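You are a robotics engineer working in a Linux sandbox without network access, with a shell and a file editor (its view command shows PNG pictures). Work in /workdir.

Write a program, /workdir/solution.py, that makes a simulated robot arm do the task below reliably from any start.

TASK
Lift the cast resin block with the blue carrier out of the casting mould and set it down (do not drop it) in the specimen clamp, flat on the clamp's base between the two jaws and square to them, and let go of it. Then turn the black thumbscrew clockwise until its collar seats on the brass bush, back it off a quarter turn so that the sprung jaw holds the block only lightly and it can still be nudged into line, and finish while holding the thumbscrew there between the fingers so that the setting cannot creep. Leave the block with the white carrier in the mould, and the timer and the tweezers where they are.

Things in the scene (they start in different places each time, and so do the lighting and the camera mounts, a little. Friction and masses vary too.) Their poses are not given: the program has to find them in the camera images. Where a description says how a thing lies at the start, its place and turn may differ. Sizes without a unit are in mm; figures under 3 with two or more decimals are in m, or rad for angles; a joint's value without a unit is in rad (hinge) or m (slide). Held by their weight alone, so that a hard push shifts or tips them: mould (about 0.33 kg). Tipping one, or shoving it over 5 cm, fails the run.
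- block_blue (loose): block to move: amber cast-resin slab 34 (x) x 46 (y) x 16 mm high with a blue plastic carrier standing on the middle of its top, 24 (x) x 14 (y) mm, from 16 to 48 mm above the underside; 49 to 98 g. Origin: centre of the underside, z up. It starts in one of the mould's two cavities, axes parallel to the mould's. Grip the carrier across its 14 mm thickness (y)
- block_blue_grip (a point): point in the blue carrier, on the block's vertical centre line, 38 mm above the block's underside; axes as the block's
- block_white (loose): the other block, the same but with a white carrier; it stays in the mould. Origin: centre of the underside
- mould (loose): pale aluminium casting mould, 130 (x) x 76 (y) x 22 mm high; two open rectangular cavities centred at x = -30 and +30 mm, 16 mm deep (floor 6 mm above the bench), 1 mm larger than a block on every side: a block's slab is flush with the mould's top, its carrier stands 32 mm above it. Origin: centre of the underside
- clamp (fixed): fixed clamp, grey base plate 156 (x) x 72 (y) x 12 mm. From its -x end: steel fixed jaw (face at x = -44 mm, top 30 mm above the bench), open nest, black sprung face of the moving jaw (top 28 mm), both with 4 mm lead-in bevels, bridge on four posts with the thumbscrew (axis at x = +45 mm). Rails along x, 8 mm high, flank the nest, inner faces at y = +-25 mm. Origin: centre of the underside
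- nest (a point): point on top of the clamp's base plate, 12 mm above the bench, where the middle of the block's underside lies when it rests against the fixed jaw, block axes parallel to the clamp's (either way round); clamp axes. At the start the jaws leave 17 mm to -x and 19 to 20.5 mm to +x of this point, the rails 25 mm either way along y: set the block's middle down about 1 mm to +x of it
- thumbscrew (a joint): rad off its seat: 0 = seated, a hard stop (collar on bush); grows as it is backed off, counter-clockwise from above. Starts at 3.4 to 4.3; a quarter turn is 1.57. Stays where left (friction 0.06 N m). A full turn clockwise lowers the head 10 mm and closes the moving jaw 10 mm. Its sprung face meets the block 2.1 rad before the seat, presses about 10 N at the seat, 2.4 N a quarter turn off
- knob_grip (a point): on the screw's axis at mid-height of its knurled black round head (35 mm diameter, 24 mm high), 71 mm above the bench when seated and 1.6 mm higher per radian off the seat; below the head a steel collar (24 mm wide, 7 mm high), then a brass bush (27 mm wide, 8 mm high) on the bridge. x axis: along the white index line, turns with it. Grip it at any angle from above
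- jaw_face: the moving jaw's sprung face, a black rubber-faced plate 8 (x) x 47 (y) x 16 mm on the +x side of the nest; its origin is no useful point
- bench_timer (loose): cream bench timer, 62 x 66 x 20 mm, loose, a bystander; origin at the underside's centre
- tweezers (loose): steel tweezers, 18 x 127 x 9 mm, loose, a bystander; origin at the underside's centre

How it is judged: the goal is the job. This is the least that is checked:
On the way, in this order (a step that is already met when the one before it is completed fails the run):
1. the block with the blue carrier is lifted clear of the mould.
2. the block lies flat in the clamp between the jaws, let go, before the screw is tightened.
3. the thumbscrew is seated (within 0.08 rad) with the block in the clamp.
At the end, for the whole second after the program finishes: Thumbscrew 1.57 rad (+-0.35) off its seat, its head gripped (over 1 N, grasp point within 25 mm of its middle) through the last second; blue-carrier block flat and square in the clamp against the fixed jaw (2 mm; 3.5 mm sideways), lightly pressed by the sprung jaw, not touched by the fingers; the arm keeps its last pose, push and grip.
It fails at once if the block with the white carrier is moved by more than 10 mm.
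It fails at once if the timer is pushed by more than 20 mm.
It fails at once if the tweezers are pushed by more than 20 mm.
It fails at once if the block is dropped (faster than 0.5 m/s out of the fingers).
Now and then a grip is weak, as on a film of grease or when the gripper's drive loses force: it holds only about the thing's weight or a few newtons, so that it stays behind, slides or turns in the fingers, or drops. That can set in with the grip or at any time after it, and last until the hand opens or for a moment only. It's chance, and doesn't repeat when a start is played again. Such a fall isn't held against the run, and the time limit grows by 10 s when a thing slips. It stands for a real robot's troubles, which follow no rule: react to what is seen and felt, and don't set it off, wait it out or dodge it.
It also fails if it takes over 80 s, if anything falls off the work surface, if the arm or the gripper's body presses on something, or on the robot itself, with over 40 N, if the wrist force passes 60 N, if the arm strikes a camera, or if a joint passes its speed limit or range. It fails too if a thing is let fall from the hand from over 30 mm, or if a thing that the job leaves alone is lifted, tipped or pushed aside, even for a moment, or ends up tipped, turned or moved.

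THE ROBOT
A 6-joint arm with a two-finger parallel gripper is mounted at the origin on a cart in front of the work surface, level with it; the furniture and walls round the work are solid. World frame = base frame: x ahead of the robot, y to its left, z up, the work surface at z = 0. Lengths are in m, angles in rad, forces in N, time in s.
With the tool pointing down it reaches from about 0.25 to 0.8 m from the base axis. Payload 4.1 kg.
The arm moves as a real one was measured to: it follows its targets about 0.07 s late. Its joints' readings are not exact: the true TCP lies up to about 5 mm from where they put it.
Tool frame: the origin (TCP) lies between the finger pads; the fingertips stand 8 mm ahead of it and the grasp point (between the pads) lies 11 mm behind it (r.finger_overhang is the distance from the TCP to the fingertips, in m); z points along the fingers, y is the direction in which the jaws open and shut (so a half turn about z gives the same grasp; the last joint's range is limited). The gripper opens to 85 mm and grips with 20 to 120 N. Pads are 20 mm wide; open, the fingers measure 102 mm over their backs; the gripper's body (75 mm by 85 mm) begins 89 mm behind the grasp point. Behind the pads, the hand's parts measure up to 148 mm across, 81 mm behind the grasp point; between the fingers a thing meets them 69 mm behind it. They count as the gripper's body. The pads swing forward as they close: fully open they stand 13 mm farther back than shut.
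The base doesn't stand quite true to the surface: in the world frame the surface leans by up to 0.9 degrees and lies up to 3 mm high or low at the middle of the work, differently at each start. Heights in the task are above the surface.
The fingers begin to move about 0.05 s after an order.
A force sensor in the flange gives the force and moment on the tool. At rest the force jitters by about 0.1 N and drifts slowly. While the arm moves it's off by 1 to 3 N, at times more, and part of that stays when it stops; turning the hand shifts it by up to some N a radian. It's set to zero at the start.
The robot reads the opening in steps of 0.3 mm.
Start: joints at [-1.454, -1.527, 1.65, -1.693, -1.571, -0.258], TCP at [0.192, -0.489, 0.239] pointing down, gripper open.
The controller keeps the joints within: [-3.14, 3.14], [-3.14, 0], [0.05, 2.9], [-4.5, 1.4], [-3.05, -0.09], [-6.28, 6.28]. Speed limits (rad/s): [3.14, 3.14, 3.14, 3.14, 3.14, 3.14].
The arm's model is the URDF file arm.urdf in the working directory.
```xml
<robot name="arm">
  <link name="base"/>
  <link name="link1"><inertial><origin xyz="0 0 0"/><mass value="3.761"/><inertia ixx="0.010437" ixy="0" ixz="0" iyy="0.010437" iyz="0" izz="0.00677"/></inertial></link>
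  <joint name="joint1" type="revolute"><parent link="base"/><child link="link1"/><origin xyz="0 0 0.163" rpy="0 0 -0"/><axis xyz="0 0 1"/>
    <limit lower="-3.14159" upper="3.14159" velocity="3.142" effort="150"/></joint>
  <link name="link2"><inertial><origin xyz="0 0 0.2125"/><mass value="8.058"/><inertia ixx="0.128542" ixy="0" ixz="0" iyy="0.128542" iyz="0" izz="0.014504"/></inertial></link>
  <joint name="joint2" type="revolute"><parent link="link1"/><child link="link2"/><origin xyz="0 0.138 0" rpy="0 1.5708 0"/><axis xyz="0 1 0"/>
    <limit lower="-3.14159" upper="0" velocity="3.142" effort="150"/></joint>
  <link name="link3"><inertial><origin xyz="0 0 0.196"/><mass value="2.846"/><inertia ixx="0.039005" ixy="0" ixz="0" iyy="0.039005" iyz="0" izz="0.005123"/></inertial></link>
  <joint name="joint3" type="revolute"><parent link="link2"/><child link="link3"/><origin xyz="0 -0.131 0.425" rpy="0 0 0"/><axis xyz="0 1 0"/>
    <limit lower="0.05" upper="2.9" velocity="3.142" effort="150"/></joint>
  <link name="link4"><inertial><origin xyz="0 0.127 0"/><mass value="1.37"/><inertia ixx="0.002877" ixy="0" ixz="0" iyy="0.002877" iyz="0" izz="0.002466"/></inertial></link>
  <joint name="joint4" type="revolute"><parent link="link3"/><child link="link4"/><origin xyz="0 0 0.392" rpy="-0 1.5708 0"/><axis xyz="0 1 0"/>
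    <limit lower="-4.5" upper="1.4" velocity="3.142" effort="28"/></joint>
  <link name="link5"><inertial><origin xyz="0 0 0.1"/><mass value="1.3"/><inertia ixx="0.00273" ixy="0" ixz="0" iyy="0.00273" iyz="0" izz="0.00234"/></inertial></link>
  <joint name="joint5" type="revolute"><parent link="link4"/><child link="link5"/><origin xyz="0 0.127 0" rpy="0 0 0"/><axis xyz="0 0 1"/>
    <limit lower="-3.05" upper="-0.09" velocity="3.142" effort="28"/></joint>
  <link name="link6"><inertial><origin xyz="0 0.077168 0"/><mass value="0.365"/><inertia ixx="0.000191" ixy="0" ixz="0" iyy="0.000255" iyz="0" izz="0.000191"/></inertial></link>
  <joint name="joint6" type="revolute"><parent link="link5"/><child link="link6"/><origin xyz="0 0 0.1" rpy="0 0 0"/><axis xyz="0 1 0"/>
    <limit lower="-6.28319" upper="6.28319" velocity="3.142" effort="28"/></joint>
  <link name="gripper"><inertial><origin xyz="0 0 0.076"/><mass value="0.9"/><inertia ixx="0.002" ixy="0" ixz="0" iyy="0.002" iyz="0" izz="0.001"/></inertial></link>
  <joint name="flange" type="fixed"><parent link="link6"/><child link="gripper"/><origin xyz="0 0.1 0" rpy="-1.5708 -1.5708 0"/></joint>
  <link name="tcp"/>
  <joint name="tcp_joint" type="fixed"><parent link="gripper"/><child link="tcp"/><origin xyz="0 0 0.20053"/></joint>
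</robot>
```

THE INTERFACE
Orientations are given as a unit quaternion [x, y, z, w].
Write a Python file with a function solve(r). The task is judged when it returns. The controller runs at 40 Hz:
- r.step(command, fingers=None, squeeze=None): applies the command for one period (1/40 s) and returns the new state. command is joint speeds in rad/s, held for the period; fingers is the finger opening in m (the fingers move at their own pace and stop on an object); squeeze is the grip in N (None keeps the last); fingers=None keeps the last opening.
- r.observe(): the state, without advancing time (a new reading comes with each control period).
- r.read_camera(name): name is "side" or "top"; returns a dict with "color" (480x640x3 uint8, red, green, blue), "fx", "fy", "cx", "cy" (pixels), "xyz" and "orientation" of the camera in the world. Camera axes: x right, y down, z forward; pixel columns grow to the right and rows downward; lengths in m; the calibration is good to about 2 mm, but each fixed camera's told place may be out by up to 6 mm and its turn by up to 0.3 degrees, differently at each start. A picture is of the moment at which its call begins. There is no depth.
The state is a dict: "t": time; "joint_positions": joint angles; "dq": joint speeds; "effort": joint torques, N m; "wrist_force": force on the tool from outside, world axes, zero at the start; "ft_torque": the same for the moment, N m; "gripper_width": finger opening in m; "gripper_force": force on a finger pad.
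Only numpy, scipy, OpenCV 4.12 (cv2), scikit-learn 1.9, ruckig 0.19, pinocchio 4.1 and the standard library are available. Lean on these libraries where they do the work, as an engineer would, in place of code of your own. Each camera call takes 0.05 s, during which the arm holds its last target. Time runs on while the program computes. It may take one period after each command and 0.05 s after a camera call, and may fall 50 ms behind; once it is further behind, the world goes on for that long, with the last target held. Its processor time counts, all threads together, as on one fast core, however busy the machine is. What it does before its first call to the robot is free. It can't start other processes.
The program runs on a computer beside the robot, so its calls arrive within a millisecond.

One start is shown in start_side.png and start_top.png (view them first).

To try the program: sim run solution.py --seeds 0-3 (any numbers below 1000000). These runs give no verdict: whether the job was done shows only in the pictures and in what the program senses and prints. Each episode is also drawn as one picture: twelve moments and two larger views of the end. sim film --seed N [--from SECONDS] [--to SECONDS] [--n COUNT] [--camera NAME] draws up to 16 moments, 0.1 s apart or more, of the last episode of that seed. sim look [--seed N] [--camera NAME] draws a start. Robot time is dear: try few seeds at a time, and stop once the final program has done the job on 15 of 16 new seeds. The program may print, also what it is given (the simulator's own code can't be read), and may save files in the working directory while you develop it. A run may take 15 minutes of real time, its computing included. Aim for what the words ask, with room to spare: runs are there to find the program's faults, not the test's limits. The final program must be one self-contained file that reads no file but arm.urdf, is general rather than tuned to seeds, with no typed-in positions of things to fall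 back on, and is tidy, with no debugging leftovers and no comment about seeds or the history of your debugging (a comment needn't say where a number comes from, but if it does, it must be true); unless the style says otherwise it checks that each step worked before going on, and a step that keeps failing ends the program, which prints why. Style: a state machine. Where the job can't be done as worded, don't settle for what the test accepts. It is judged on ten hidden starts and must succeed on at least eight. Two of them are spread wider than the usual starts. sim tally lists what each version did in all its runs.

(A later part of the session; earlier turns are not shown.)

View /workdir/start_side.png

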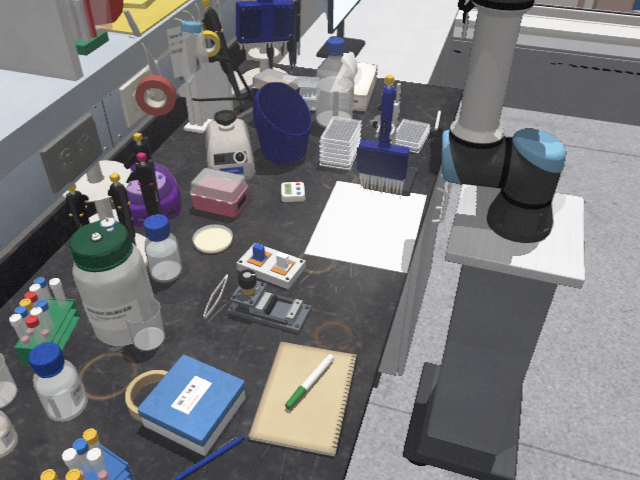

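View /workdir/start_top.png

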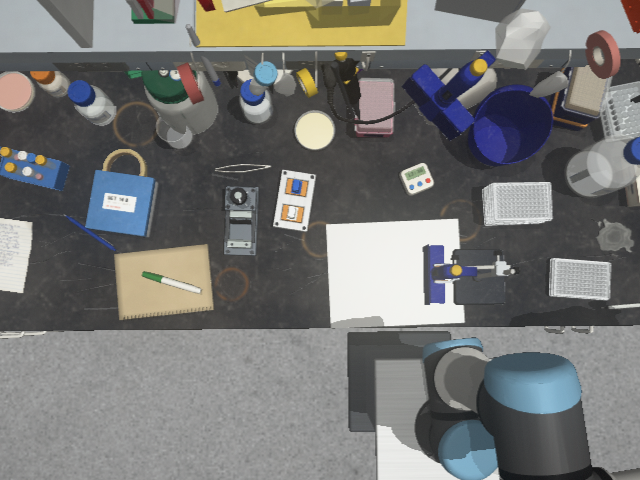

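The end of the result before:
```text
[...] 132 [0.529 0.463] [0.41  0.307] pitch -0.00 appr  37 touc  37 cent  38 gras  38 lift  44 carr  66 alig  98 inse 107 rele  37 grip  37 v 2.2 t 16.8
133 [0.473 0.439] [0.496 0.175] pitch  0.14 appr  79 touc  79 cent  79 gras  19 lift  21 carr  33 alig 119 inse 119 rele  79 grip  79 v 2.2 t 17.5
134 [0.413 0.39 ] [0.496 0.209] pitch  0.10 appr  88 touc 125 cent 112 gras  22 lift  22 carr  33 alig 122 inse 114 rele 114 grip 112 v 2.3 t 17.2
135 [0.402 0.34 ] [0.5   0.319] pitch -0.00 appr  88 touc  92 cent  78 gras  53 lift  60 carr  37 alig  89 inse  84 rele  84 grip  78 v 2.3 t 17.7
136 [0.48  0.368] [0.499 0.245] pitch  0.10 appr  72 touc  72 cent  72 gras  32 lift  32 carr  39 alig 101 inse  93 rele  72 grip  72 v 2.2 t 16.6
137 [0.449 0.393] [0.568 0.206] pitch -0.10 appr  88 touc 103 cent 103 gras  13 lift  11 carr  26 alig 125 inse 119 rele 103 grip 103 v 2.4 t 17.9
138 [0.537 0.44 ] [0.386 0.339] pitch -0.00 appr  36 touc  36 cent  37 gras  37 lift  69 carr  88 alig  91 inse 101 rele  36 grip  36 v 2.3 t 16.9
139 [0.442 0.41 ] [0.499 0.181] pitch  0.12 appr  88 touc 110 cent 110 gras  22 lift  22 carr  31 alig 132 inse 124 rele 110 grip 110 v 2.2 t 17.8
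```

```bash
cd /workdir; cat dev/p1_vision.py dev/p2_arm.py dev/p3_job.py dev/wrap.py > dev/run.py; time sim run dev/run.py --seeds 5,118,127,133 | grep -v -e search -e '0.00 ring' -e ' > '
```

```text
seed 5: ran (36.93 s, 0.42 s of it while the program computed)
  peaks (forces smoothed over 0.04 s; joint_speed as a share of its limit): {'wrist_N': 12.53, 'joint_speed': 0.7}
  printed:
       0.00 [0.4684 0.382  0.0885] -0.0086 3.4707 [0.5688 0.2165 0.004 ] -0.0115
       10.00 closed 0.0339 19.8181 [ 0.5481 -0.5497  0.9136] [0.4713 0.3818 0.0665]
       13.60 closed 0.0339 19.7779 [-0.3677  0.4692  0.7891] [0.4712 0.3859 0.0667]
       13.60 offset [0.0028 0.0038 0.0013]
       13.78 grip [ 0.5688  0.2165  0.0349 -0.0115 -0.0014 -0.12  ] 0.0162
       18.05 closed 0.0112 46.4845 [0.4531 0.1393 1.797 ] [0.569  0.2166 0.0353]
       21.12 swing 0.0037 0.9763
       21.12 held [ 2.2481 -0.      0.5248] [-0.    0.12  0.  ]
       23.52 down True [0.2724 0.2495 1.219 ] [-0.3269  0.1772  8.2006]
       24.32 rail [-0.2581  1.9728  2.7193]
       25.23 down [-0.3256 -0.2819  0.9858] [0.3419 0.5611 3.6191]
       27.00 match 0.9793
       27.00 in nest [ 1.1213 -1.9181  0.0018] 0.0154 -0.018
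       29.82 closed 0.0326 46.0888 [-1.1812 -1.4362  3.5993] [0.4686 0.382  0.066 ]
       33.58 seat 3.4719 3.4707 [ 3.2342 -1.3962  0.6545 -0.1347 -0.0716  0.6367]
       35.33 ring 2.25 98.609 18.8073
       35.48 match 0.9869
       35.48 in nest [-0.4913 -1.8807  0.0006] 0.0088 -0.0227
    Done: block in the clamp, thumbscrew held 1.57 rad off its seat.
    log 595001
seed 118: ran (38.61 s, 0.51 s of it while the program computed)
  peaks (forces smoothed over 0.04 s; joint_speed as a share of its limit): {'wrist_N': 12.53, 'joint_speed': 0.7}
  printed:
       0.00 [0.5881 0.3906 0.0896] 0.2015 4.1634 [0.5683 0.2096 0.0051] 0.0681
       10.86 closed 0.0339 19.666 [ 0.6809 -0.4473  1.5801] [0.5936 0.3922 0.0694]
       14.26 closed 0.0339 19.8572 [-0.2306  0.415   0.5748] [0.5931 0.3937 0.0672]
       14.26 offset [0.005  0.0031 0.0018]
       14.43 grip [ 0.5683  0.2096  0.036   0.0681  0.0082 -0.1197] 0.0141
       19.43 closed 0.0112 48.1594 [ 0.3811 -0.4029  1.4859] [0.5684 0.2095 0.0364]
       21.58 swing -0.0299 0.9757
       21.58 held [ 1.464  -0.      0.2345] [-0.    0.12  0.  ]
       24.01 down True [0.366  0.0207 0.7839] [-0.3572 -0.1075  8.2635]
       24.78 rail [-0.1859  1.678   2.2837]
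       25.68 down [-0.2392 -0.6069  0.4436] [0.6614 0.4648 3.6613]
       27.73 match 0.9765
       27.73 in nest [ 0.4779 -0.9106  0.0025] 0.0184 -0.0328
       30.98 closed 0.0326 45.9734 [ 0.3729 -0.3125  1.9942] [0.5883 0.3906 0.0671]
       35.26 seat 4.1796 4.1634 [ 0.1935 -1.1192  0.1964 -0.1296  0.0453  0.6067]
       37.01 ring 2.5 101.5671 20.1536
       37.16 match 0.9877
       37.16 in nest [-0.9441 -0.5191  0.0129] 0.0415 -0.0168
    Done: block in the clamp, thumbscrew held 1.61 rad off its seat.
    log 729469
seed 127: stopped at 9.52 s: the arm or the gripper's body pressed on something with over 40 N (arm forearm on hung_pipettes_c7) (9.52 s, 0.43 s of it while the program computed)
  peaks (forces smoothed over 0.04 s; joint_speed as a share of its limit): {'wrist_N': 12.96, 'joint_speed': 0.48}
  printed:
       0.00 [0.591  0.4058 0.0896] 0.2311 4.1335 [0.5039 0.2136 0.0061] 3.036
    log 727718
seed 133: ran (37.02 s, 0.74 s of it while the program computed)
  peaks (forces smoothed over 0.04 s; joint_speed as a share of its limit): {'wrist_N': 17.75, 'joint_speed': 0.7}
  printed:
       0.00 [0.4766 0.4436 0.0889] -0.1518 3.7101 [0.4968 0.1797 0.0061] -3.0923
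       10.02 closed 0.0339 19.8826 [-0.0931  1.8702 -0.3171] [0.474  0.444  0.0667]
       13.14 closed 0.0339 21.3507 [-0.1729  0.4817  0.9137] [0.4741 0.4443 0.0663]
       13.14 offset [-0.0025  0.0007 -0.    ]
       13.32 grip [ 0.4968  0.1797  0.0372  0.0493 -0.0069  0.1398] 0.0212
       17.89 closed 0.0115 46.7334 [0.5217 0.0776 2.1875] [0.497  0.1798 0.0375]
       20.47 swing -0.0754 0.9303
       20.47 held [ 1.8966 -0.      1.9396] [ 0.   -0.14 -0.  ]
       22.92 down True [0.2203 0.2258 0.6696] [-0.2615 -0.0183  8.3346]
       23.77 rail [-0.1029  2.2972  2.1698]
       24.67 down [-0.193  -0.0666  0.4814] [0.4081 0.6342 3.7453]
       26.62 match 0.9798
       26.62 in nest [-0.0317 -0.3788  0.0003] 0.0067 -0.0425
       29.64 closed 0.0322 48.2773 [-0.4951 -0.4129  1.0509] [0.4765 0.4437 0.0664]
       33.67 seat 3.7489 3.7101 [ 1.4889 -0.3379  0.2903 -0.1345  0.0072  0.6902]
       35.42 ring 1.75 134.8106 6.9883
       35.57 match 0.983
       35.57 in nest [-0.7289 -0.2579  0.0012] 0.0126 -0.0113
    Done: block in the clamp, thumbscrew held 1.58 rad off its seat.
    log 760861
seed 5 drawn, picture: /workdir/pics/film_19_5.png
seed 118 drawn, picture: /workdir/pics/film_19_118.png
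seed 127 drawn, picture: /workdir/pics/film_19_127.png
seed 133 drawn, picture: /workdir/pics/film_19_133.png
4 run

real	1m14.819s
user	0m0.041s
sys	0m0.004s
```

```bash
cd /workdir; cat > dev/eff.py <<'E'
import pickle,sys,numpy as np,pinocchio as pin
from scipy.signal import savgol_filter as sg
np.set_printoptions(suppress=True,precision=3,linewidth=200)
m=pin.buildModelFromUrdf('arm.urdf'); d=m.createData()
for tag in sys.argv[1:]:
    S=pickle.load(open(f'data/log_{tag}.pkl','rb'))['s']; g=lambda k:np.array([s[k] for s in S])
    q,dq,t=g('joint_positions'),g('dq'),g('t'); dd=sg(dq,5,2,deriv=1,delta=.025,axis=0); f=m.getFrameId('tcp'); R=[]
    for i,s in enumerate(S):
        J=pin.computeFrameJacobian(m,d,q[i],f,pin.LOCAL_WORLD_ALIGNED)
        R.append(s['effort']-pin.rnea(m,d,q[i],dq[i],dd[i])+J[:3].T@(s['wrist_force']-s['zero'][:3]))
    R=np.array(R); print(tag)
    if len(sys.argv)==2:
        for i in range(len(S)-60,len(S),3):
            pin.forwardKinematics(m,d,q[i]); print(t[i],S[i]['pos'],R[i].round(1),d.oMi[4].translation)
        print(d.oMi[4].rotation[:,1],d.oMi[3].translation,d.oMi[6].translation)
    else:
        for a in np.arange(5,t[-1],1.):
            k=np.nonzero((t>=a)&(t<a+1))[0]; i=k[np.abs(R[k,:3]).max(1).argmax()]; pin.forwardKinematics(m,d,q[i])
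            if np.abs(R[i,:3]).max()>4.5 or a in(10,): print(t[i],R[i].round(1),d.oMi[4].translation)
E
python3 dev/eff.py 727718; python3 dev/eff.py 729469 595001 760861 972230
```

View /workdir/pics/film_19_127.png

```text
727718
8.0333 [0.588 0.406 0.067] [ 1.5 -2.9  4.2 -0.9 -0.   0.1] [0.546 0.249 0.367]
8.1083 [0.588 0.406 0.067] [ 0.6 -1.5  0.4 -0.6  0.   0. ] [0.547 0.249 0.368]
8.1833 [0.588 0.406 0.066] [ 0.6 -0.6 -0.3 -0.2  0.2 -0. ] [0.547 0.249 0.368]
8.2583 [0.588 0.406 0.067] [ 0.6 -0.8 -0.6 -0.3  0.2  0. ] [0.547 0.249 0.368]
8.3333 [0.588 0.406 0.067] [ 0.5 -0.7 -0.5 -0.2  0.2  0. ] [0.547 0.249 0.368]
8.4083 [0.588 0.406 0.067] [ 0.2  0.   0.1  0.  -0.  -0. ] [0.547 0.249 0.368]
8.4833 [0.588 0.406 0.067] [ 0.2 -0.2  0.  -0.  -0.   0. ] [0.547 0.249 0.368]
8.5583 [0.588 0.406 0.067] [ 0.3 -0.   0.2  0.1 -0.   0. ] [0.547 0.249 0.368]
8.6333 [0.588 0.406 0.067] [ 0.3 -0.   0.2  0.  -0.   0. ] [0.547 0.249 0.368]
8.7083 [0.588 0.406 0.067] [ 0.2  0.1  0.4  0.1 -0.   0. ] [0.547 0.249 0.368]
8.7833 [0.588 0.406 0.067] [ 0.2 -0.1  0.2  0.1 -0.   0. ] [0.547 0.249 0.368]
8.8583 [0.588 0.406 0.067] [ 0.2 -0.1  0.1  0.1 -0.  -0. ] [0.547 0.249 0.368]
8.9333 [0.588 0.406 0.067] [ 0.2  0.1  0.3  0.1 -0.  -0. ] [0.547 0.249 0.368]
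9.0083 [0.588 0.406 0.067] [ 0.3 -0.   0.2  0.1  0.  -0. ] [0.547 0.249 0.368]
9.0833 [0.588 0.406 0.067] [-0.  -0.7 -0.6 -0.2  0.  -0. ] [0.547 0.249 0.368]
9.1583 [0.588 0.406 0.067] [ 0.   0.7  0.2  0.2 -0.2 -0. ] [0.547 0.249 0.368]
9.2333 [0.589 0.406 0.067] [-0.3  0.4  0.   0.1 -0.2  0. ] [0.548 0.249 0.368]
9.3083 [0.59  0.406 0.067] [-0.3  0.4 -0.1 -0.  -0.2  0. ] [0.548 0.249 0.368]
9.3833 [0.59  0.406 0.067] [-0.2  4.4 -2.7  0.1 -0.   0. ] [0.549 0.249 0.368]
9.4583 [0.59  0.406 0.067] [-0.5  6.2 -5.6 -0.1 -0.   0. ] [0.549 0.249 0.368]
[-0.403  0.915  0.   ] [0.216 0.103 0.514] [0.589 0.406 0.369]
729469
7.6833 [-0.8  2.6 -5.9  1.2  0.6 -0.1] [0.497 0.234 0.355]
8.0083 [ 0.3 -3.   4.8 -1.1 -0.5  0.1] [0.539 0.234 0.368]
10.9333 [ 0.1 -1.2  0.1  0.2 -0.  -0. ] [0.55  0.236 0.372]
14.7083 [ 0.9 -2.5  6.2 -1.1 -0.4  0.1] [0.538 0.237 0.367]
15.0083 [-0.8  1.8 -5.1  0.9  0.4 -0.1] [0.496 0.237 0.353]
16.8333 [-0.3  4.6 -1.4  0.2  0.2 -0. ] [0.429 0.07  0.385]
21.8333 [-0.  -3.1  7.1 -1.7 -0.5  0.1] [0.48  0.222 0.388]
22.0833 [-0.5  1.9 -6.   1.4  0.3 -0. ] [0.453 0.216 0.357]
23.7083 [-0.5 -5.  -2.6 -0.4 -0.2  0. ] [0.45  0.215 0.332]
29.6083 [-1.1  2.9 -6.   1.2  0.5 -0.1] [0.503 0.237 0.354]
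30.8083 [-0.3  8.3  4.2  0.8 -0.1 -0. ] [0.55  0.238 0.369]
595001
10.075 [ 0.1 -2.5 -0.7 -0.1  0.   0. ] [0.438 0.224 0.368]
15.525 [-0.1  5.2 -0.3  0.6  0.3 -0. ] [0.431 0.079 0.383]
19.5 [-2.5 -1.   5.1 -0.7 -0.  -0.2] [0.454 0.101 0.379]
21.35 [ 1.2 -1.9  4.8 -1.9 -0.5  0.2] [0.375 0.226 0.389]
26.4 [-2.2  3.2 -4.9  0.8  0.2 -1.9] [0.357 0.226 0.404]
29.725 [-0.4  6.6  3.9  0.9 -0.2  0. ] [0.439 0.227 0.368]
760861
10.0917 [-1.  -1.8 -0.8 -0.1 -0.3 -0. ] [0.454 0.283 0.367]
17.7917 [-0.1  4.9  2.6  0.5  0.1 -0. ] [0.449 0.047 0.349]
29.3667 [ 0.   8.8  4.5  0.9 -0.1  0. ] [0.454 0.284 0.367]
972230
10.4833 [ 0.5 -2.2 -0.9  0.1  0.1 -0. ] [0.41 0.16 0.38]
15.0083 [-4.9  1.7 -1.   0.3  0.3 -0.9] [0.417 0.154 0.416]
18.2833 [-0.3  5.3  2.5  0.5  0.1  0. ] [0.487 0.044 0.339]
```

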